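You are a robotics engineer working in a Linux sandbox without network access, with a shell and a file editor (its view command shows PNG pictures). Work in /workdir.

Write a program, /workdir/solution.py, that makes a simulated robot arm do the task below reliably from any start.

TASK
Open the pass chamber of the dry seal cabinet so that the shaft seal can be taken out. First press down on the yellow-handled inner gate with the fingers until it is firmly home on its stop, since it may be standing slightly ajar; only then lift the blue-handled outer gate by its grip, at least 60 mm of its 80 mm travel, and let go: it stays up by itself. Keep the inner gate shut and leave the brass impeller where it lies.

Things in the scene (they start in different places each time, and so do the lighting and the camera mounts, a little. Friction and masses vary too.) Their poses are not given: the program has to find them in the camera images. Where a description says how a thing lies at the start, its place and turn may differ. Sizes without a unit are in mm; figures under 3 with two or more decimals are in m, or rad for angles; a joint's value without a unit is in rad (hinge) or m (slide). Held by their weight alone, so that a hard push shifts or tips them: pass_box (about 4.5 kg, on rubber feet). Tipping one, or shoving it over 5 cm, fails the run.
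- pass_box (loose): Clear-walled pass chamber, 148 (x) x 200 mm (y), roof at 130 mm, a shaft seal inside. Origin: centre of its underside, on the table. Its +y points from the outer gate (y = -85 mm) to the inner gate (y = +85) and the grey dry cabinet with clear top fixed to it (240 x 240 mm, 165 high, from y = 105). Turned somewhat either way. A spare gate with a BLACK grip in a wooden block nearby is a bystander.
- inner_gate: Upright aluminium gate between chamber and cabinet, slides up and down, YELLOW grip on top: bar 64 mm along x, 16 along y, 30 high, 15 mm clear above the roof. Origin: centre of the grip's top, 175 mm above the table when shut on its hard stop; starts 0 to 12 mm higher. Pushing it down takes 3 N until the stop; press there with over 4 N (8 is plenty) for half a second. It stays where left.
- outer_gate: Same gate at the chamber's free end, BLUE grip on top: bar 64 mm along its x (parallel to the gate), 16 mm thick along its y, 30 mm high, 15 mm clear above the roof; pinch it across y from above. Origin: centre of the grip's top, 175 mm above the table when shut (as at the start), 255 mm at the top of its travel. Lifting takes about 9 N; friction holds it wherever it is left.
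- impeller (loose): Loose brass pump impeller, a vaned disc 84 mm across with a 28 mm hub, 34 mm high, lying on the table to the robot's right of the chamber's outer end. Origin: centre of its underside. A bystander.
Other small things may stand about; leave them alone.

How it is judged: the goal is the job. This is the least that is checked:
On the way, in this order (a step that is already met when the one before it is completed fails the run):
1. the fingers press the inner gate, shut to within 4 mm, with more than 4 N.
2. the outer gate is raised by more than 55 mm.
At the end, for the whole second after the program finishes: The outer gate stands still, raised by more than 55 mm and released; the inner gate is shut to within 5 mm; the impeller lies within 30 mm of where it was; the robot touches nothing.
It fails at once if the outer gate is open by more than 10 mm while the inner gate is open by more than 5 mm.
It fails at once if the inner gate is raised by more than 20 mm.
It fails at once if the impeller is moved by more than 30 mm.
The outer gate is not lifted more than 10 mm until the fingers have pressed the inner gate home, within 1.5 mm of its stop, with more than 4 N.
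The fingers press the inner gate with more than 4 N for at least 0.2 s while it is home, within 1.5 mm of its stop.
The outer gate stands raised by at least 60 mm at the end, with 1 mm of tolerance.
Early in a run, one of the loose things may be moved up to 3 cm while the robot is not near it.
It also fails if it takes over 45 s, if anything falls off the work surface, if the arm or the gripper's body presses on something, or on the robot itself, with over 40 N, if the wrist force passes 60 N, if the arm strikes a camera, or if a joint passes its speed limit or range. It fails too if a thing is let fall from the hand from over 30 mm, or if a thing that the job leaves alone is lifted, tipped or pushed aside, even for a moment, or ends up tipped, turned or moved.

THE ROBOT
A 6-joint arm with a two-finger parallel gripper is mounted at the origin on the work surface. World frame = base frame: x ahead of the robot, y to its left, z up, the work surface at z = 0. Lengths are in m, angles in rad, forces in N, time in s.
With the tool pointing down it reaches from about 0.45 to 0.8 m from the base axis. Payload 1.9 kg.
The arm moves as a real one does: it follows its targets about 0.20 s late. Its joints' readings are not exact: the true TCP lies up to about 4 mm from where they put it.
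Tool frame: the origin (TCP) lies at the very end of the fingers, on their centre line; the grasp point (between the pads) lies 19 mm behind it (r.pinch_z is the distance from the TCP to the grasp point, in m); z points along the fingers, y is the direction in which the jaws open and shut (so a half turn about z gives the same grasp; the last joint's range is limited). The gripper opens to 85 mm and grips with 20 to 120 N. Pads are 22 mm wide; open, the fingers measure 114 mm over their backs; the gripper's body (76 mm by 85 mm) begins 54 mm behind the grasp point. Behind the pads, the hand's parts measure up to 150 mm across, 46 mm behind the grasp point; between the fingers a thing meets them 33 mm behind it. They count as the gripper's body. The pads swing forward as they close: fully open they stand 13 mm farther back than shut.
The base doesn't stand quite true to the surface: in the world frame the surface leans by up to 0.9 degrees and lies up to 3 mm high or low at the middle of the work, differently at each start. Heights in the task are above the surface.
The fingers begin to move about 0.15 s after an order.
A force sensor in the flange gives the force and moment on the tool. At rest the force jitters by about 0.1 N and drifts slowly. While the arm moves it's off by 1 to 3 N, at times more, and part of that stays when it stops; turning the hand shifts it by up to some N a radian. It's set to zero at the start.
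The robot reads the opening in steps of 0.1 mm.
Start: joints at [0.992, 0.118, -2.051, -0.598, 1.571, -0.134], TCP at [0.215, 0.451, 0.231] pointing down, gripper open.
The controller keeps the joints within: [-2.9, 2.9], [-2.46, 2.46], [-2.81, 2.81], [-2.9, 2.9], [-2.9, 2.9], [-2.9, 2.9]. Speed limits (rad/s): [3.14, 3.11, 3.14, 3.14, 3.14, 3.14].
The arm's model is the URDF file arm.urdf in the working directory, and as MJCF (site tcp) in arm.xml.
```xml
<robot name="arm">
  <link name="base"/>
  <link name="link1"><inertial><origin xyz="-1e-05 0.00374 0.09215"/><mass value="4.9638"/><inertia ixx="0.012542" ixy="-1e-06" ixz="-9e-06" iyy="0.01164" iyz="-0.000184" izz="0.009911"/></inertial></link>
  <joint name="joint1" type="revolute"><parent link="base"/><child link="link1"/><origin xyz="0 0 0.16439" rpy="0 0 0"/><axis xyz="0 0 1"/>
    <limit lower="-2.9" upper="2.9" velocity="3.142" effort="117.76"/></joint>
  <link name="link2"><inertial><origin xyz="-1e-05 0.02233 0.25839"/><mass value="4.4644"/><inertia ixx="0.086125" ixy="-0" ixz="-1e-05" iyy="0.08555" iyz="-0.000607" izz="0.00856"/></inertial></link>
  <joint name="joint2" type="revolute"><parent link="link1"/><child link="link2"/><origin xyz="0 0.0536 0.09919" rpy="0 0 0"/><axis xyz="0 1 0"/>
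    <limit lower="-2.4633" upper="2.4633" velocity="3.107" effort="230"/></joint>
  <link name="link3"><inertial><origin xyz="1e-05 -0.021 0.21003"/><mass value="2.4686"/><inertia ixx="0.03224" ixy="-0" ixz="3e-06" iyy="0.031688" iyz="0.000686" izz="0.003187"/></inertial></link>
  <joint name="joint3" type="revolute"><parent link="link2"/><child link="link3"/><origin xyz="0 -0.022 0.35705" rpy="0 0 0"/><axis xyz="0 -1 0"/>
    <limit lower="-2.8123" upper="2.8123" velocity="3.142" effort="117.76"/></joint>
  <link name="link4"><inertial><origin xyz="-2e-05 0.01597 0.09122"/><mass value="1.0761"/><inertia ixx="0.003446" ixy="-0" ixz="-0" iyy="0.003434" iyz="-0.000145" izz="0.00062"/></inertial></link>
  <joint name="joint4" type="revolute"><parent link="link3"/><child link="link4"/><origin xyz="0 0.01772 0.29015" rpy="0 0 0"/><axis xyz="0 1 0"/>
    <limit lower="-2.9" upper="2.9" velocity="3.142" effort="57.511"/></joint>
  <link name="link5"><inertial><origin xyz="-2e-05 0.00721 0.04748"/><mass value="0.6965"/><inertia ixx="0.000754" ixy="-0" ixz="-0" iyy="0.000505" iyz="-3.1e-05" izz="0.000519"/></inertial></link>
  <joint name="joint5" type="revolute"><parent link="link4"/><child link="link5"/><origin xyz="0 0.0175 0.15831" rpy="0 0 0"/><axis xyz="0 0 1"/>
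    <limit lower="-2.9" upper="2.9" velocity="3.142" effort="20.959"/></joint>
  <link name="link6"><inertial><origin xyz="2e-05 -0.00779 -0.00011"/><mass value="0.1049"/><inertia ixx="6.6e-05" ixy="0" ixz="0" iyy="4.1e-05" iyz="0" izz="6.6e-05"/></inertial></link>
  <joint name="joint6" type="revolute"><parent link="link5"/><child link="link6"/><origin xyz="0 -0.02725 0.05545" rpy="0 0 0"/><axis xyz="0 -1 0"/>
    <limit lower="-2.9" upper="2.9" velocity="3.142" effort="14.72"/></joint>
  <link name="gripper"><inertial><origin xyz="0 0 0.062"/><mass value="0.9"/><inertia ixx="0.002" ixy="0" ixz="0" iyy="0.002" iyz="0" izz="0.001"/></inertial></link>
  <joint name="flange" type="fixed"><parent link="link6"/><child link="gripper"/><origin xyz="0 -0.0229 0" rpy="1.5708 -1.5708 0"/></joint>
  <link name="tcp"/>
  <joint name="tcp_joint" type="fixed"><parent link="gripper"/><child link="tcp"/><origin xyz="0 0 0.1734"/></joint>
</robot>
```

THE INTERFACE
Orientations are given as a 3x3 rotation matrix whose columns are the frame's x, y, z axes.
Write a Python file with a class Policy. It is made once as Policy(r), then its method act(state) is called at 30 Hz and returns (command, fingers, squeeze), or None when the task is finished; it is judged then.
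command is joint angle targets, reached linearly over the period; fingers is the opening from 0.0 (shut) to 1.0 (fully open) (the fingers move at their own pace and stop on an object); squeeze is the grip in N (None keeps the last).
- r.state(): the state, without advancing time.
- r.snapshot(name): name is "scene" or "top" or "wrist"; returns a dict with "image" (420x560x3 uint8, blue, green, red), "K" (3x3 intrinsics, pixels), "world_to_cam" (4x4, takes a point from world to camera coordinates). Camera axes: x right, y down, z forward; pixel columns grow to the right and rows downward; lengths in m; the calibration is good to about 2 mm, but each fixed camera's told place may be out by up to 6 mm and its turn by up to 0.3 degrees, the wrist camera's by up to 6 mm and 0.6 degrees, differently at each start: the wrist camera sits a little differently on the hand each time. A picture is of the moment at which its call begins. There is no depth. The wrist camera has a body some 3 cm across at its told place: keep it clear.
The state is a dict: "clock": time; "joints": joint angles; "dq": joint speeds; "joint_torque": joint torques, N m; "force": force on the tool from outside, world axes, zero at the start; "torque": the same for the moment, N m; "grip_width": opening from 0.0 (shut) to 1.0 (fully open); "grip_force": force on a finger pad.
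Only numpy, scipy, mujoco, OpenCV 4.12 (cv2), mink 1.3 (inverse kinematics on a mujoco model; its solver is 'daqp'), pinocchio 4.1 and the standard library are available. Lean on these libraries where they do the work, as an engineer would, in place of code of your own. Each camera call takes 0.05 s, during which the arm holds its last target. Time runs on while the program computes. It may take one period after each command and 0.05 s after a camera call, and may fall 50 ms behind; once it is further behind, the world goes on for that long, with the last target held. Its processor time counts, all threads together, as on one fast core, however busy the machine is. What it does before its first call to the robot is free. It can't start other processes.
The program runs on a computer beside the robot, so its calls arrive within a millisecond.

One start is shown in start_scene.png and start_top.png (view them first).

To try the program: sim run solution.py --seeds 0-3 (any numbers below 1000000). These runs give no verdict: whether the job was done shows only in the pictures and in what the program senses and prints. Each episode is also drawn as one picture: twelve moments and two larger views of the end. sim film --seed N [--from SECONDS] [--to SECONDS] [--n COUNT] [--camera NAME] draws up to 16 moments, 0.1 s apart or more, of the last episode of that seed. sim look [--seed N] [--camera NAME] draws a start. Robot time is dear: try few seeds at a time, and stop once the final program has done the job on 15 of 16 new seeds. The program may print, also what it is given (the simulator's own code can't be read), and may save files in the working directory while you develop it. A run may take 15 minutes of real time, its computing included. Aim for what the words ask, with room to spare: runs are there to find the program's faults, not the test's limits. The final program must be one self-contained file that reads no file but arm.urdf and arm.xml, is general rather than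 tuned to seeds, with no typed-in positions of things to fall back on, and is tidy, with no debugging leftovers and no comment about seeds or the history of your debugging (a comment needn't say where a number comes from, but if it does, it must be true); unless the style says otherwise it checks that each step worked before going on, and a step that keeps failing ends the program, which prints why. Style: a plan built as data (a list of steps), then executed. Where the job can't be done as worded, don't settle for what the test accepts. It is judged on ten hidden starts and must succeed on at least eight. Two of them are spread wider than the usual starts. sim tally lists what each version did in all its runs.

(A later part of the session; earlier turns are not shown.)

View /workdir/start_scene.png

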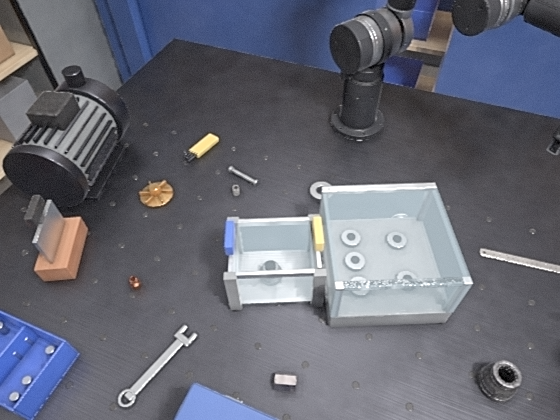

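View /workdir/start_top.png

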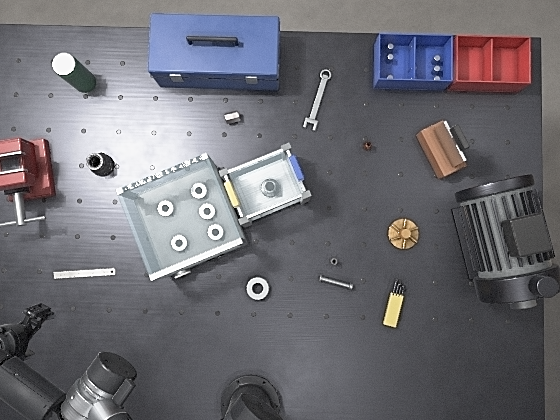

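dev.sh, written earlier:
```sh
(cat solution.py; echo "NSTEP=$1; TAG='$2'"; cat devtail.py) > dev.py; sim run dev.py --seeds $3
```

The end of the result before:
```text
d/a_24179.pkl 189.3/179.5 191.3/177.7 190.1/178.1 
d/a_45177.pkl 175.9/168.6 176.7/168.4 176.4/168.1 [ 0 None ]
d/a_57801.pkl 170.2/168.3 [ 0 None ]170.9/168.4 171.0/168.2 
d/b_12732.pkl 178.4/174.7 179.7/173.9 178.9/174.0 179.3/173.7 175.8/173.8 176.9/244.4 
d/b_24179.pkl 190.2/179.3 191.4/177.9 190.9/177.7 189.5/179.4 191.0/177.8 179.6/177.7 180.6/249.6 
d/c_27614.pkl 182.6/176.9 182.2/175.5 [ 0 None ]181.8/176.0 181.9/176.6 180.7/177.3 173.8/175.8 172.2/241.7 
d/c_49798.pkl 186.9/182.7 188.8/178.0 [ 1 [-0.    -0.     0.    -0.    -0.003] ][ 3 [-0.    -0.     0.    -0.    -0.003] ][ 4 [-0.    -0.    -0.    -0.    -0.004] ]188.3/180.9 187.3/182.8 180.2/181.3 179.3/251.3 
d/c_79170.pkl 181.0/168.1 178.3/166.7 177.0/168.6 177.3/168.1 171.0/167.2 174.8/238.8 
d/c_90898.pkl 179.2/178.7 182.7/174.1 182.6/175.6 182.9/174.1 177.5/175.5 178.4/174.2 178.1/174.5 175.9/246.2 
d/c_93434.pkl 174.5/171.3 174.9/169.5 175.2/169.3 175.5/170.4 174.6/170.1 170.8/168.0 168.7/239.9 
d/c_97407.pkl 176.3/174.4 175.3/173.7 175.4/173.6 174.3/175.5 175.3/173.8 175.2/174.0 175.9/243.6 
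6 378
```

```bash
cd /workdir; bash dev.sh 0 e 20-21; bash dev.sh 0 e 23
```

```bash
cd /workdir; cat solution.py; awk 'length>100' solution.py
```

```text
seed 20: ran (29.22 s)
  peaks (forces smoothed over 0.04 s; joint_speed as a share of its limit): {'wrist_N': 21.94, 'joint_speed': 0.6}
  printed:
    Done: the inner gate is shut and the outer gate stands open.
    d/e_90898.pkl pose [ 598.6 -171.6   71.   176.4  176.1] mount [ 0.6 -0.4 -0.2 -7.7 -1.  -0.8] 
    ajar0 5.7 after 0.3 stop-seen -1.3 raised 71.4 inner end -0.4 shift 2.1 press>7N 1.20s maxF [12.7 11.5 18.4]
seed 21: ran (29.08 s)
  peaks (forces smoothed over 0.04 s; joint_speed as a share of its limit): {'wrist_N': 18.38, 'joint_speed': 0.6}
  printed:
    Done: the inner gate is shut and the outer gate stands open.
    d/e_27614.pkl pose [ 526.6 -106.6 -623.3  175.   175.2] mount [-1.1 -0.7 -0.2  0.9  9.6 -0.6] 
    ajar0 5.8 after -0.3 stop-seen -1.3 raised 70.0 inner end -1.1 shift 1.7 press>7N 1.20s maxF [12.7  9.1 13.8]
seed 20 drawn, picture: /workdir/pics/film_17_20.png
seed 21 drawn, picture: /workdir/pics/film_17_21.png
2 run
seed 23: ran (29.93 s, 0.05 s of it while the program computed)
  peaks (forces smoothed over 0.04 s; joint_speed as a share of its limit): {'wrist_N': 19.82, 'joint_speed': 0.6}
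  printed:
    Done: the inner gate is shut and the outer gate stands open.
    d/e_49798.pkl pose [ 500.3 -125.  -365.5  179.6  180.3] mount [ 1.1  1.6  0.4 -5.1  2.3 -0.1] 
    ajar0 8.7 after -0.6 stop-seen -3.3 raised 71.7 inner end -0.6 shift 1.9 press>7N 1.20s maxF [13.2  9.4 15.2]
seed 23 drawn, picture: /workdir/pics/film_18_23.png
1 run
```

```text
"""Open the pass chamber: press the inner gate home, then lift the outer gate.

The fixed cameras find the two coloured grips roughly. Wrist pictures taken with the
hand at several turns then give the grips and the wrist camera's mounting error
together. Pressing, pinching and lifting are guided by the force sensor.
Lengths are in m, angles in rad, forces in N and times in s.
"""
from collections import deque
from contextlib import suppress
from dataclasses import astuple, dataclass, replace
from itertools import product
from typing import Callable, Optional

import cv2
import mink
import mujoco
import numpy as np
from scipy.optimize import least_squares
from scipy.spatial.transform import Rotation

DT = 1 / 30
UP = np.array([0.0, 0.0, 1.0])
TIME_LIMIT = 43.0

# The chamber.
GATES = ("inner", "outer")
GRIP_SIZE = np.array([0.064, 0.016, 0.030])
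GRIP_Y = {"inner": 0.085, "outer": -0.085}
GATE_SPACING = GRIP_Y["inner"] - GRIP_Y["outer"]
SHUT_HEIGHT = 0.175
TRAVEL = {"inner": 0.012, "outer": 0.080}  # how far above shut a grip may be found
GRIP_CORNERS = np.array(list(product((-0.5, 0.5), (-0.5, 0.5), (0.0, -1.0)))) * GRIP_SIZE
TOP_FACE = GRIP_CORNERS[:, 2] == 0

# Seeing.
MIN_CHROMA = 14
MAX_MISMATCH = 2.5
SURVEY_TURNS = (0.9, -0.9, 0.0, 0.7, -0.6, 0.2)  # hand turns, tried in this order
SURVEY_VIEWS = 3
LOOK_TURNS = (0.0, 0.5, -0.5)
SURVEY_CLEARANCE = 0.10
SURVEY_SETBACK = 0.035
STEREO_OFFSET = 0.05
HEIGHT_SLACK = 0.025
POSE_SIGMA = np.array([0.03, 0.03, 0.2, 0.01, 0.01])  # likely errors of a guessed Chamber
MOUNT_SIGMA = np.array([0.004] * 3 + [0.007] * 3)  # likely shift and turn of the wrist camera
OUTLINE_INSET = 1.0  # pixels by which a coloured patch falls short of the true edge
INSET_SIGMA = 0.2
MAX_OUTLINE_ERROR = 0.8  # pixels, mean over one outline

# Moving.
SPEED = 0.25
TURN_SPEED = 1.2
SETTLE_TIME = 0.45
PASSING_CLEARANCE = 0.05
BUMP_FORCE = 22.0
MAX_FORCE = 35.0

# Pressing.
PRESS_FORCE = 12.0
PRESS_HELD_FORCE = 7.0
PRESS_TIME = 1.0
PRESS_SPEED = 0.005
PRESS_GAIN = 0.00012  # m/s per N
HEIGHT_TOLERANCE = 0.010  # between a seen height and a felt one
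LEVEL_TOLERANCE = 0.005  # between the two shut grips, allowing for the surface's lean

# Pinching and lifting.
FULL_OPENING = 0.085
PINCH_OPENING = 0.046
PINCH_DEPTH = 0.026
PINCH_FORCE = 60.0
LIGHT_SQUEEZE = 20.0
LIFT = 0.072
MIN_LIFT = 0.064
LIFT_SPEED = 0.025
YIELD_DEADBAND = 2.0
YIELD_GAIN = 0.00035  # m/s per N


class StepFailed(Exception):
    """A step, or the check after it, did not work out."""


def require(condition, why):
    if not condition:
        raise StepFailed(why)


# ---------------------------------------------------------------- seeing

def yaw_matrix(yaw):
    c, s = np.cos(yaw), np.sin(yaw)
    return np.array([[c, -s, 0.0], [s, c, 0.0], [0.0, 0.0, 1.0]])


@dataclass
class Chamber:
    """The chamber's place and turn, and the heights of the tops of its grips."""
    x: float
    y: float
    yaw: float
    inner: float
    outer: float

    @property
    def top(self):
        return max(self.inner, self.outer)

    @property
    def plausible(self):
        return all(-HEIGHT_SLACK < getattr(self, gate) - SHUT_HEIGHT < travel + HEIGHT_SLACK
                   for gate, travel in TRAVEL.items())

    def grip(self, gate):
        """Centre of the top of a gate's grip."""
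        centre = np.array([self.x, self.y, getattr(self, gate)])
        return centre + yaw_matrix(self.yaw)[:, 1] * GRIP_Y[gate]

    def corners(self, gate):
        return self.grip(gate) + GRIP_CORNERS @ yaw_matrix(self.yaw).T


class View:
    """A picture, reduced to how yellow (inner grip) and how blue (outer grip) it is."""

    def __init__(self, shot):
        self.K = np.asarray(shot["K"])
        self.world_to_cam = np.asarray(shot["world_to_cam"])
        b, g, r = cv2.split(cv2.GaussianBlur(shot["image"].astype(np.float32), (0, 0), 0.7))
        self.chroma = {"inner": np.minimum(r, g) - b, "outer": b - np.maximum(r, g)}

    def project(self, points, mount=None):
        """Pixels of world points; mount is a small shift and turn of the camera."""
        p = points @ self.world_to_cam[:3, :3].T + self.world_to_cam[:3, 3]
        if mount is not None:
            p = Rotation.from_rotvec(mount[3:]).apply(p) + mount[:3]
        p = p @ self.K.T
        return p[..., :2] / p[..., 2:]

    def on_plane(self, pixel, height):
        """Where a pixel's ray meets the level plane at a height."""
        pose = np.linalg.inv(self.world_to_cam)
        ray = pose[:3, :3] @ np.linalg.solve(self.K, [*pixel, 1.0])
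        return pose[:3, 3] + ray * (height - pose[2, 3]) / ray[2]

    def blobs(self, gate):
        """Label image, and (label, centre, area) of each patch of a grip's colour."""
        mask = (self.chroma[gate] > MIN_CHROMA).astype(np.uint8)
        count, labels, stats, centres = cv2.connectedComponentsWithStats(mask)
        areas = stats[:, cv2.CC_STAT_AREA]
        return labels, [(i, centres[i], areas[i]) for i in range(1, count) if areas[i] > 40]

    def match(self, blobs, chamber, gate):
        """(Mismatch, label) of the blob most like the expected grip in place and size."""
        hull = cv2.convexHull(self.project(chamber.corners(gate)).astype(np.float32))[:, 0]
        area = cv2.contourArea(hull)
        return min(((np.linalg.norm(centre - hull.mean(0)) / np.sqrt(area)
                     + abs(np.log(size / area)), label) for label, centre, size in blobs),
                   default=(np.inf, 0))

    def outline(self, chamber, gate):
        """Points on the edge of a grip, taken where its colour is half faded; None if unseen."""
        labels, blobs = self.blobs(gate)
        mismatch, label = self.match(blobs, chamber, gate)
        if mismatch > MAX_MISMATCH:
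            return None
        chroma = self.chroma[gate]
        nearby = cv2.dilate(chroma, np.ones((9, 9), np.uint8))
        mask = ((labels == label) & (chroma > 0.5 * nearby)).astype(np.uint8)
        contours, _ = cv2.findContours(mask, cv2.RETR_EXTERNAL, cv2.CHAIN_APPROX_NONE)
        points = max(contours, key=len)[:, 0].astype(float)
        points = points[np.all((points > 0) & (points < np.array(mask.shape[::-1]) - 1), axis=1)]
        return points[::max(1, len(points) // 60)] if len(points) > 40 else None


def find_chamber(views):
    """Rough pose: the yellow and blue pair that looks like the grips in all views."""
    blobs = {(view, gate): view.blobs(gate)[1] for view in views for gate in GATES}
    middle = SHUT_HEIGHT - GRIP_SIZE[2] / 2
    candidates = []
    for view in views:
        spots = [[view.on_plane(centre, middle) for _, centre, _ in blobs[view, gate]]
                 for gate in GATES]
        for inner, outer in product(*spots):
            axis = inner - outer
            spacing_error = abs(np.linalg.norm(axis) - GATE_SPACING)
            if spacing_error > 0.03:
                continue
            chamber = Chamber(*(inner + outer)[:2] / 2, np.arctan2(-axis[0], axis[1]),
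                              SHUT_HEIGHT, SHUT_HEIGHT)
            cost = sum(min(v.match(b, chamber, gate)[0], 2.0) for (v, gate), b in blobs.items())
            candidates.append((cost + spacing_error / 0.03, chamber))
    require(candidates, "no yellow and blue grips are in sight")
    cost, chamber = min(candidates, key=lambda candidate: candidate[0])
    require(cost < 5.5, "the fixed cameras disagree about the grips")
    return chamber


def outside_distance(points, corners):
    """Signed distance of points from the convex hull of corners, positive outside."""
    polygon = corners[cv2.convexHull(corners.astype(np.float32), returnPoints=False)[:, 0]]
    edges = np.roll(polygon, -1, axis=0) - polygon
    normals = edges[:, ::-1] * (1, -1) / np.linalg.norm(edges, axis=1, keepdims=True)
    return (points @ normals.T - np.sum(polygon * normals, axis=1)).max(axis=1)


def centre_errors(points, corners, _inset):
    return points.mean(axis=0) - corners.mean(axis=0)


def outline_errors(points, corners, inset):
    """How far points lie outside a grip's silhouette or inside its top face.

    The glossy sides show their colour only in some light, so an outline may run
    anywhere between the two.
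    """
    return (np.maximum(outside_distance(points, corners) + inset, 0)
            + np.minimum(outside_distance(points, corners[TOP_FACE]) + inset, 0))


def fit_chamber(views, guess, mount=None):
    """Fit the grips to their outlines, and the camera mount too unless it is given.

    Returns the chamber and the mount, or None if they do not explain the pictures.
    """
    outlines = [(view, gate, view.outline(guess, gate)) for view in views for gate in GATES]
    if any(points is None for _, _, points in outlines):
        return None
    start = np.r_[astuple(guess), OUTLINE_INSET, np.zeros(6 if mount is None else 0)]
    sigma = np.r_[POSE_SIGMA, INSET_SIGMA, MOUNT_SIGMA][:len(start)]

    def unpack(offsets):
        p = start + offsets * sigma
        return Chamber(*p[:5]), p[5], p[6:] if mount is None else mount

    def errors(offsets, measure):
        chamber, inset, camera = unpack(offsets)
        return [measure(points, view.project(chamber.corners(gate), camera), inset)
                for view, gate, points in outlines]

    def residuals(offsets, measure):
        return np.concatenate([*errors(offsets, measure), offsets])

    offsets = np.zeros(len(start))
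    for measure, loss in ((centre_errors, "linear"), (outline_errors, "soft_l1")):
        offsets = least_squares(residuals, offsets, args=(measure,), loss=loss,
                                ftol=1e-4, max_nfev=30).x
    chamber, _, camera = unpack(offsets)
    error = max(np.mean(np.abs(e)) for e in errors(offsets, outline_errors))
    if error < MAX_OUTLINE_ERROR and chamber.plausible and np.all(np.abs(camera) < 3 * MOUNT_SIGMA):
        return chamber, camera
    return None


# ---------------------------------------------------------------- moving

def smooth_ramp(duration):
    """Shares of a motion from 0 to 1, one a period, starting and stopping smoothly."""
    return (1 - np.cos(np.linspace(0, np.pi, round(max(duration, 0.4) / DT) + 1)[1:])) / 2


class Arm:
    """The arm with its tool pointing down. Motions are generators of commands."""

    def __init__(self):
        model = mujoco.MjModel.from_xml_path("arm.xml")
        self.target = mink.Configuration(model)
        self.measured = mink.Configuration(model)
        self.task = mink.FrameTask("tcp", "site", position_cost=1.0, orientation_cost=0.5)
        self.limits = [mink.ConfigurationLimit(model)]
        self.opening, self.squeeze = FULL_OPENING, LIGHT_SQUEEZE
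        self.state = self.position = self.yaw = None
        self.force_zero = np.zeros(3)

    def sense(self, state):
        self.state = state
        self.measured.update(np.asarray(state["joints"]))
        if self.position is None:
            self.target.update(self.measured.q)
            pose = self.measured.get_transform_frame_to_world("tcp", "site").as_matrix()
            self.position, self.yaw = pose[:3, 3].copy(), np.arctan2(pose[1, 0], pose[0, 0])

    @property
    def tcp(self):
        return self.measured.get_transform_frame_to_world("tcp", "site").translation().copy()

    @property
    def force(self):
        return self.state["force"] - self.force_zero

    @property
    def width(self):
        return self.state["grip_width"] * FULL_OPENING

    def command(self):
        """The command for the present target position, turn and finger setting."""
        rotation = mink.SO3.from_matrix(yaw_matrix(self.yaw) * (1, -1, -1))
        self.task.set_target(mink.SE3.from_rotation_and_translation(rotation, self.position))
        for _ in range(2):
            step = mink.solve_ik(self.target, [self.task], DT, "daqp", 1e-5, limits=self.limits)
            self.target.integrate_inplace(step, DT)
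        return self.target.q.copy(), self.opening / FULL_OPENING, self.squeeze

    def wait(self, duration):
        for _ in range(round(duration / DT)):
            yield self.command()

    def tare(self):
        """Stand still and take the force read there as zero."""
        forces = []
        for command in self.wait(0.2):
            yield command
            forces.append(self.state["force"])
        self.force_zero = np.mean(forces, axis=0)

    def move(self, position, yaw=None, speed=SPEED, settle=SETTLE_TIME, max_force=BUMP_FORCE):
        """Go along a straight line, giving up if the hand meets something."""
        start, start_yaw, start_force = self.position.copy(), self.yaw, self.force
        shift, turn = position - start, 0.0 if yaw is None else yaw - start_yaw
        for share in smooth_ramp(max(np.linalg.norm(shift) / speed, abs(turn) / TURN_SPEED)):
            self.position, self.yaw = start + share * shift, start_yaw + share * turn
            yield self.command()
            require(np.linalg.norm(self.force - start_force) < max_force,
                    "the hand met something on its way")
        yield from self.wait(settle)
        require(np.linalg.norm(self.tcp - position) < 0.02, "the arm did not reach its target")

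    def rise_to(self, height):
        if self.position[2] < height - 0.001:
            yield from self.move(np.r_[self.position[:2], height], speed=0.12, settle=0.2,
                                 max_force=np.inf)

    def give_way(self):
        """Shift the target sideways for one period so as to relieve a side force."""
        side = self.force * (1, 1, 0)
        size = np.linalg.norm(side)
        if size > YIELD_DEADBAND:
            self.position = self.position + side * (1 - YIELD_DEADBAND / size) * YIELD_GAIN * DT
        require(np.linalg.norm(self.force) < MAX_FORCE, "the gate resists too much")
        return self.command()


# ---------------------------------------------------------------- the job

@dataclass
class Step:
    name: str
    action: Callable
    check: Optional[Callable] = None
    before_retry: Optional[Callable] = None
    tries: int = 3


class Policy:
    def __init__(self, r):
        self.robot = r
        self.arm = Arm()
        self.chamber = None       # the latest estimate
        self.shut = None          # the chamber as seen with both gates shut
        self.mount = np.zeros(6)  # the wrist camera's mounting error
        self.stop_height = None   # the TCP's height with the inner gate pressed on its stop
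        self.plan = [
            Step("find the chamber", self.locate),
            Step("measure the grips", self.survey, tries=2),
            Step("press the inner gate home", self.press_inner,
                 check=self.check_inner_shut, before_retry=self.look),
            Step("lift the outer gate", self.lift_outer,
                 check=self.check_outer_open, before_retry=self.look),
        ]
        self.commands = self.execute()

    def act(self, state):
        self.arm.sense(state)
        if state["clock"] > TIME_LIMIT:
            print("Stopped: out of time.")
            return None
        return next(self.commands, None)

    def execute(self):
        for step in self.plan:
            for attempt in range(1, step.tries + 1):
                try:
                    if attempt > 1 and step.before_retry:
                        yield from step.before_retry()
                    yield from step.action()
                    if step.check:
                        yield from step.check()
                    break
                except StepFailed as why:
                    print(f"Could not {step.name} (try {attempt} of {step.tries}): {why}.")
                    yield from self.back_off()
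            else:
                print(f"Stopped: unable to {step.name}.")
                return
        print("Done: the inner gate is shut and the outer gate stands open.")

    # Shared by the steps.

    def rise_clear(self):
        yield from self.arm.rise_to(self.chamber.top + PASSING_CLEARANCE)

    def back_off(self):
        """Stop pushing, let go and rise clear of the grips."""
        arm = self.arm
        arm.position = arm.tcp
        if arm.width > GRIP_SIZE[1] / 2:
            arm.opening = max(arm.opening, PINCH_OPENING)
        yield from arm.wait(0.7)
        if self.chamber:
            with suppress(StepFailed):
                yield from self.rise_clear()

    def take_view(self, turn, along=0.0):
        """Measure the chamber from above, with the hand turned and shifted along its y.

        Returns the view, or None if the grips cannot be made out in it.
        """
        yield from self.rise_clear()
        chamber, yaw = self.chamber, self.chamber.yaw + turn
        above = np.array([chamber.x, chamber.y, chamber.top + SURVEY_CLEARANCE])
        shift = along * yaw_matrix(chamber.yaw)[:, 1] - SURVEY_SETBACK * yaw_matrix(yaw)[:, 0]
        self.arm.opening = FULL_OPENING
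        yield from self.arm.move(above + shift, yaw)
        view = View(self.robot.snapshot("wrist"))
        fit = fit_chamber([view], chamber, self.mount)
        if fit is None:
            return None
        self.chamber = fit[0]
        return view

    def look(self):
        """Measure the chamber from a pair of views, starting at its nearer end."""
        for turn in LOOK_TURNS:
            nearer = min(GATES, key=lambda g: np.linalg.norm(self.chamber.grip(g) - self.arm.tcp))
            along = np.sign(GRIP_Y[nearer]) * STEREO_OFFSET
            views = [(yield from self.take_view(turn, along)),
                     (yield from self.take_view(turn, -along))]
            if all(views) and (fit := fit_chamber(views, self.chamber, self.mount)):
                self.chamber = fit[0]
                return
        raise StepFailed("the wrist camera cannot make out the grips")

    # The steps and their checks.

    def locate(self):
        yield self.arm.command()
        self.chamber = find_chamber([View(self.robot.snapshot(name)) for name in ("top", "scene")])

    def survey(self):
        """Take pictures until the last few agree, as the chamber may get moved meanwhile."""
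        views = deque(maxlen=SURVEY_VIEWS)
        for turn in SURVEY_TURNS:
            view = yield from self.take_view(turn)
            if view is None:
                continue
            views.append(view)
            if len(views) == SURVEY_VIEWS and (fit := fit_chamber(views, self.chamber)):
                self.chamber, self.mount = fit
                return
        raise StepFailed("the wrist pictures do not agree")

    def press_inner(self):
        """Push down with shut fingers until the force holds and the gate has stopped moving."""
        arm = self.arm
        grip = self.chamber.grip("inner")
        lowest = self.chamber.outer - HEIGHT_TOLERANCE - LEVEL_TOLERANCE
        arm.opening, arm.squeeze = 0.0, PINCH_FORCE
        yield from arm.move(grip + 0.04 * UP, self.chamber.yaw, speed=0.12, settle=0.2)
        yield from arm.move(grip + HEIGHT_TOLERANCE * UP, speed=0.05)
        require(arm.width < 0.003, "the fingers did not shut")
        yield from arm.tare()
        heights = deque(maxlen=round(PRESS_TIME / DT))
        while len(heights) < heights.maxlen or np.ptp(heights) > 0.0005:
            require(arm.tcp[2] > lowest, "the fingers found no stop")
            require(np.linalg.norm(arm.force) < MAX_FORCE, "the force on the fingers is too great")
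            push = arm.force[2]
            if push > PRESS_HELD_FORCE:
                heights.append(arm.tcp[2])
                arm.position[2] -= PRESS_GAIN * (PRESS_FORCE - push) * DT
            else:
                heights.clear()
                arm.position[2] -= PRESS_SPEED * DT
            yield arm.command()
        self.stop_height = heights[-1]

    def check_inner_shut(self):
        yield from self.look()
        ajar = self.chamber.inner - self.chamber.outer
        require(abs(ajar) < LEVEL_TOLERANCE,
                f"its grip is {1000 * ajar:.1f} mm off the outer one's level")
        require(abs(self.stop_height - self.chamber.inner) < HEIGHT_TOLERANCE,
                "the fingers stopped on something other than its grip")
        self.shut = self.chamber

    def lift_outer(self):
        """Pinch the grip, raise the gate the rest of the way and let go."""
        arm, seen = self.arm, self.chamber
        # The press tells how the heights the camera sees relate to those the arm reads.
        grip = seen.grip("outer") + (self.stop_height - self.shut.inner) * UP
        remaining = self.shut.outer + LIFT - seen.outer
        arm.opening, arm.squeeze = PINCH_OPENING, LIGHT_SQUEEZE
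        yield from arm.move(grip + 0.03 * UP, seen.yaw, speed=0.12, settle=0.2)
        yield from arm.move(grip - PINCH_DEPTH * UP, speed=0.05)
        yield from arm.tare()
        yield from self.pinch()
        start = arm.position[2]
        for share in smooth_ramp(abs(remaining) / LIFT_SPEED):
            arm.position[2] = start + share * remaining
            self.chamber = replace(seen, outer=seen.outer + share * remaining)
            yield arm.give_way()
        for _ in range(round(SETTLE_TIME / DT)):
            yield arm.give_way()
        arm.opening = PINCH_OPENING
        yield from arm.wait(0.7)
        require(arm.width > PINCH_OPENING - 0.005, "the fingers did not open")

    def pinch(self):
        """Shut the fingers slowly, letting the grip centre the hand."""
        arm = self.arm
        for opening in np.linspace(0.028, 0.006, round(1.6 / DT)):
            arm.opening = opening
            yield arm.give_way()
        arm.opening, arm.squeeze = 0.0, PINCH_FORCE
        for _ in range(round(0.6 / DT)):
            yield arm.give_way()
        require(abs(arm.width - GRIP_SIZE[1]) < 0.004,
                f"the fingers shut to {1000 * arm.width:.1f} mm, not on the grip")

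    def check_outer_open(self):
        yield from self.look()
        raised = self.chamber.outer - self.shut.outer
        require(raised > MIN_LIFT, f"it stands only {1000 * raised:.0f} mm open")
        require(self.chamber.inner - self.shut.inner < LEVEL_TOLERANCE, "the inner gate has risen")
```

```bash
cd /workdir; sim run solution.py --seeds 100-115 | sed 's/peaks (.*limit)//'
```

```text
seed 100: ran (30.79 s, 0.12 s of it while the program computed)
  : {'wrist_N': 21.63, 'joint_speed': 0.62}
  printed:
    Done: the inner gate is shut and the outer gate stands open.
seed 101: ran (28.73 s, 0.08 s of it while the program computed)
  : {'wrist_N': 19.86, 'joint_speed': 0.6}
  printed:
    Done: the inner gate is shut and the outer gate stands open.
seed 102: ran (27.12 s)
  : {'wrist_N': 22.53, 'joint_speed': 0.61}
  printed:
    Done: the inner gate is shut and the outer gate stands open.
seed 103: ran (29.53 s, 0.08 s of it while the program computed)
  : {'wrist_N': 24.13, 'joint_speed': 0.59}
  printed:
    Done: the inner gate is shut and the outer gate stands open.
seed 104: ran (29.26 s, 0.12 s of it while the program computed)
  : {'wrist_N': 19.83, 'joint_speed': 0.61}
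  printed:
    Done: the inner gate is shut and the outer gate stands open.
seed 105: ran (28.47 s, 0.05 s of it while the program computed)
  : {'wrist_N': 19.54, 'joint_speed': 0.61}
  printed:
    Done: the inner gate is shut and the outer gate stands open.
seed 106: ran (31.83 s, 0.07 s of it while the program computed)
  : {'wrist_N': 21.56, 'joint_speed': 0.61}
  printed:
    Done: the inner gate is shut and the outer gate stands open.
seed 107: ran (29.85 s, 0.25 s of it while the program computed)
  : {'wrist_N': 18.98, 'joint_speed': 0.61}
  printed:
    Done: the inner gate is shut and the outer gate stands open.
seed 108: ran (27.31 s, 0.06 s of it while the program computed)
  : {'wrist_N': 17.16, 'joint_speed': 0.6}
  printed:
    Done: the inner gate is shut and the outer gate stands open.
seed 109: ran (29.45 s, 0.15 s of it while the program computed)
  : {'wrist_N': 21.52, 'joint_speed': 0.61}
  printed:
    Done: the inner gate is shut and the outer gate stands open.
seed 110: ran (28.45 s)
  : {'wrist_N': 25.98, 'joint_speed': 0.6}
  printed:
    Done: the inner gate is shut and the outer gate stands open.
seed 111: ran (29.72 s, 0.07 s of it while the program computed)
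  : {'wrist_N': 26.28, 'joint_speed': 0.61}
  printed:
    Done: the inner gate is shut and the outer gate stands open.
seed 112: ran (29.17 s, 0.17 s of it while the program computed)
  : {'wrist_N': 24.38, 'joint_speed': 0.61}
  printed:
    Done: the inner gate is shut and the outer gate stands open.
seed 113: ran (29.76 s, 0.19 s of it while the program computed)
  : {'wrist_N': 19.14, 'joint_speed': 0.6}
  printed:
    Done: the inner gate is shut and the outer gate stands open.
seed 114: ran (29.35 s, 0.22 s of it while the program computed)
  : {'wrist_N': 22.73, 'joint_speed': 0.61}
  printed:
    Done: the inner gate is shut and the outer gate stands open.
seed 115: ran (27.35 s, 0.22 s of it while the program computed)
  : {'wrist_N': 23.28, 'joint_speed': 0.62}
  printed:
    Done: the inner gate is shut and the outer gate stands open.
seed 100 drawn, picture: /workdir/pics/film_34_100.png
seed 101 drawn, picture: /workdir/pics/film_34_101.png
seed 102 drawn, picture: /workdir/pics/film_34_102.png
seed 103 drawn, picture: /workdir/pics/film_34_103.png
seed 104 drawn, picture: /workdir/pics/film_34_104.png
seed 105 drawn, picture: /workdir/pics/film_34_105.png
seed 106 drawn, picture: /workdir/pics/film_34_106.png
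seed 107 drawn, picture: /workdir/pics/film_34_107.png
seed 108 drawn, picture: /workdir/pics/film_34_108.png
seed 109 drawn, picture: /workdir/pics/film_34_109.png
seed 110 drawn, picture: /workdir/pics/film_34_110.png
seed 111 drawn, picture: /workdir/pics/film_34_111.png
seed 112 drawn, picture: /workdir/pics/film_34_112.png
seed 113 drawn, picture: /workdir/pics/film_34_113.png
seed 114 drawn, picture: /workdir/pics/film_34_114.png
seed 115 drawn, picture: /workdir/pics/film_34_115.png
16 run
```

```bash
cd /workdir; python -c "
import cv2,numpy as np
t=[]
for s in range(100,116):
    im=cv2.imread(f'pics/film_34_{s}.png')
    t.append(np.hstack([im[0:225,0:300],im[450:675,900:1200],cv2.resize(im[675:,0:600],(300,225),interpolation=cv2.INTER_AREA)]))
cv2.imwrite('m.png',np.vstack([np.hstack(t[i:i+2]) for i in range(0,16,2)]))"; sim film --seed 111 --from 10 --to 28 --n 16; sim tally; rm -rf t.py t2.py z.py viz.py pl.py probe.py dev.py devtail.py dev.sh d __pycache__; ls -t pics | head -1
```

View /workdir/m.png

```text
picture: /workdir/pics/part_0_111.png
version 1, probe.py: 4 runs, on seeds 1-4; peak wrist force 0 N, highest fall 0 mm, largest shift of a thing to be left alone 0 mm
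version 2, dev.py: 3 runs, on seeds 4-6; peak wrist force 1 N, highest fall 0 mm, largest shift of a thing to be left alone 0 mm
version 3, dev.py: 2 runs, on seeds 6-7; peak wrist force 19 N, highest fall 0 mm, largest shift of a thing to be left alone 0 mm
version 4, dev.py: 6 runs, on seeds 20-25; peak wrist force 28 N, highest fall 0 mm, largest shift of a thing to be left alone 0 mm
version 5, dev.py: 3 runs, on seeds 20-21,23; peak wrist force 22 N, highest fall 0 mm, largest shift of a thing to be left alone 0 mm
version 6, solution.py as it stands: 16 runs, on seeds 100-115; peak wrist force 26 N, highest fall 0 mm, largest shift of a thing to be left alone 0 mm
part_0_111.png
```

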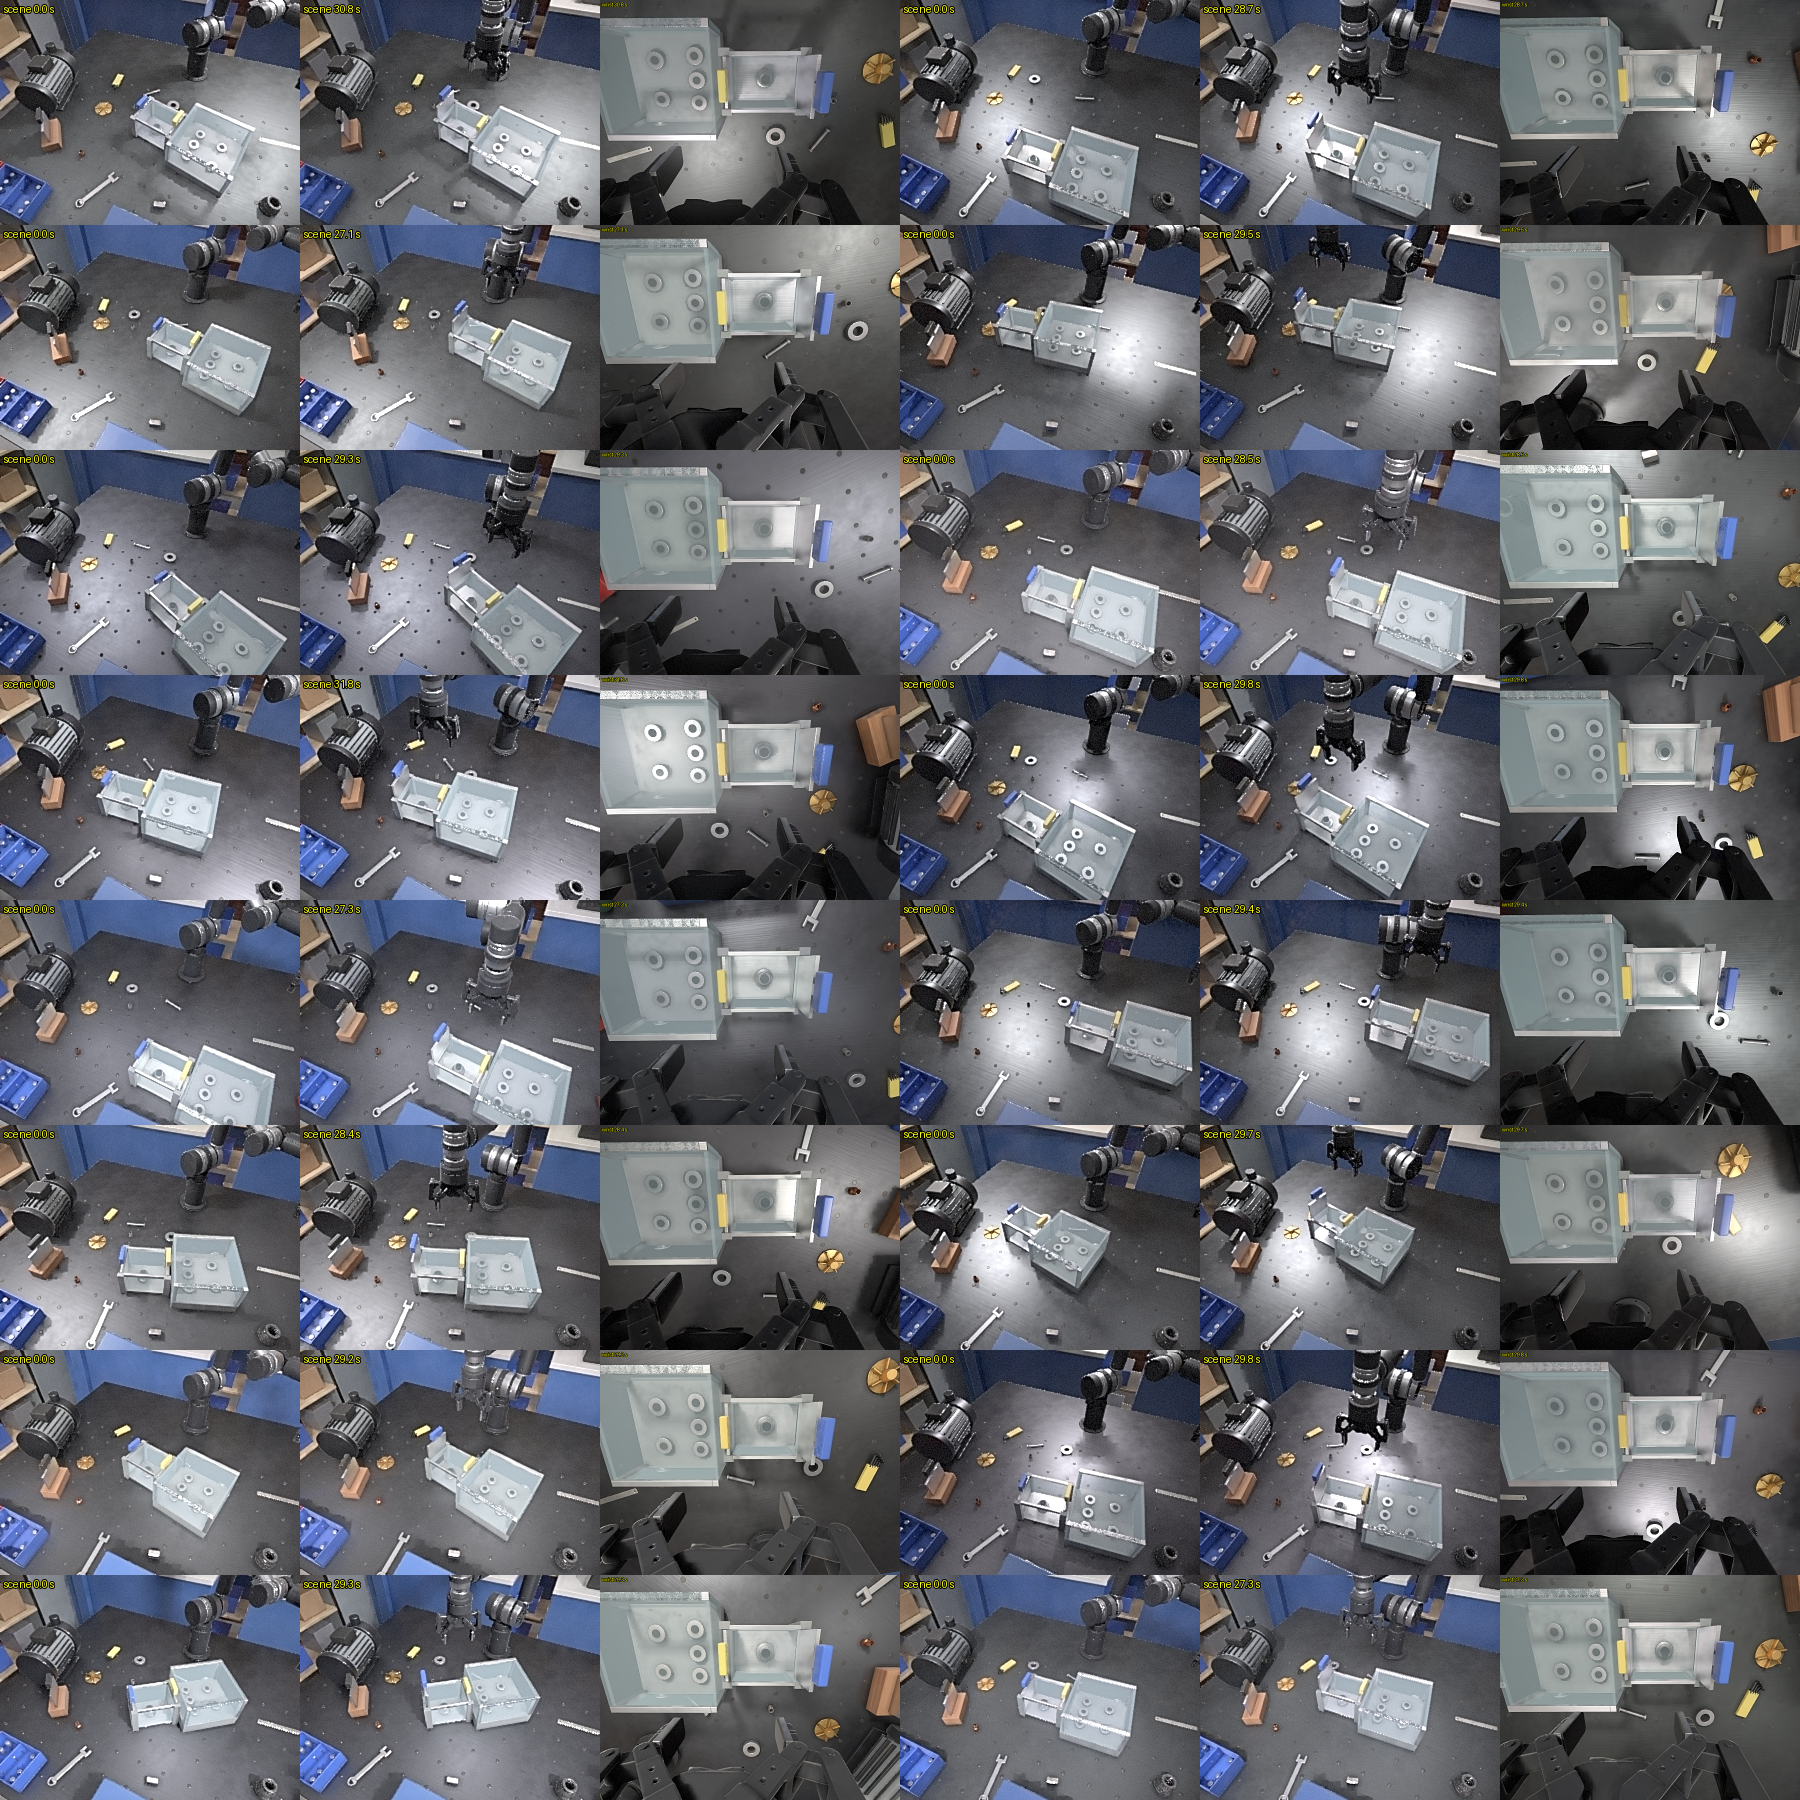

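View /workdir/pics/part_0_111.png

```bash
cd /workdir; rm -f m.png; ls
```

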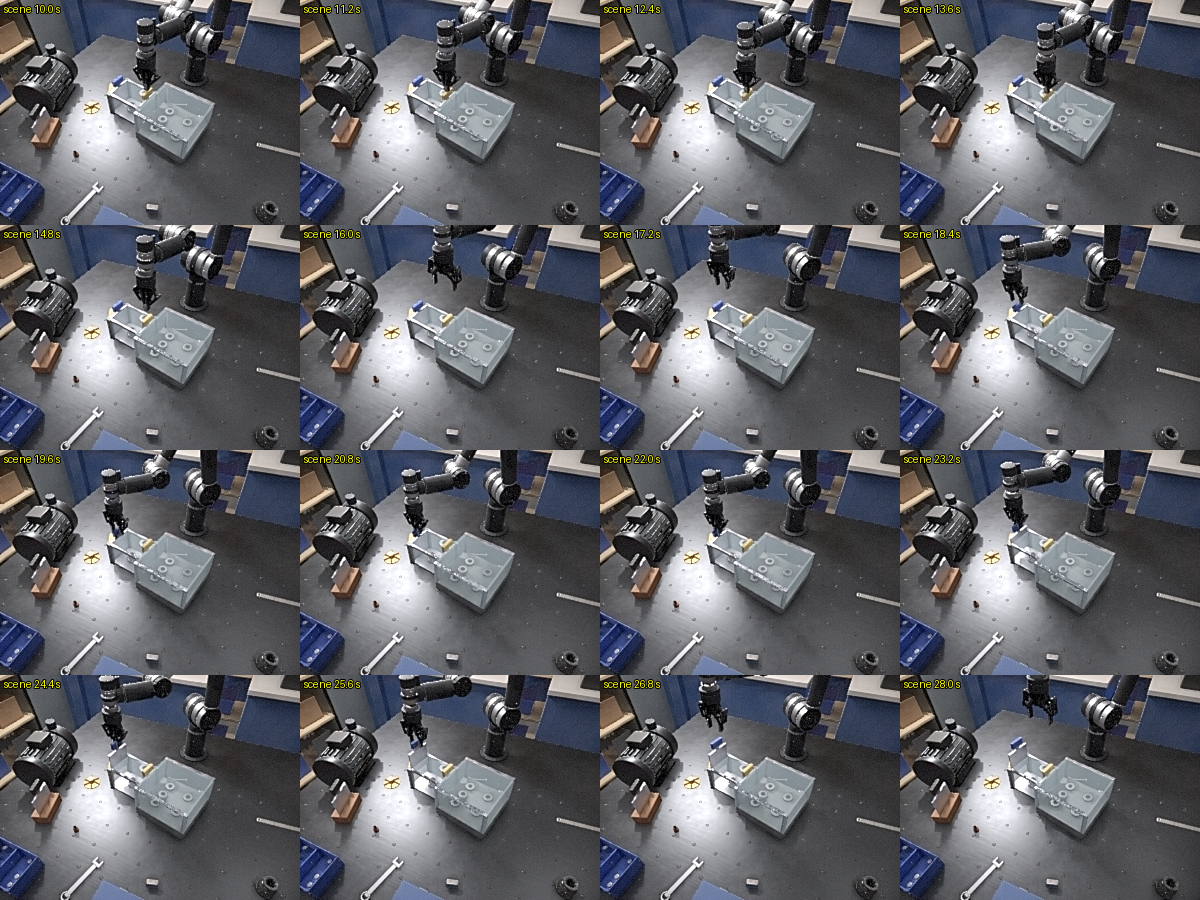

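```text
arm.urdf
arm.xml
pics
solution.py
start_scene.png
start_top.png
```

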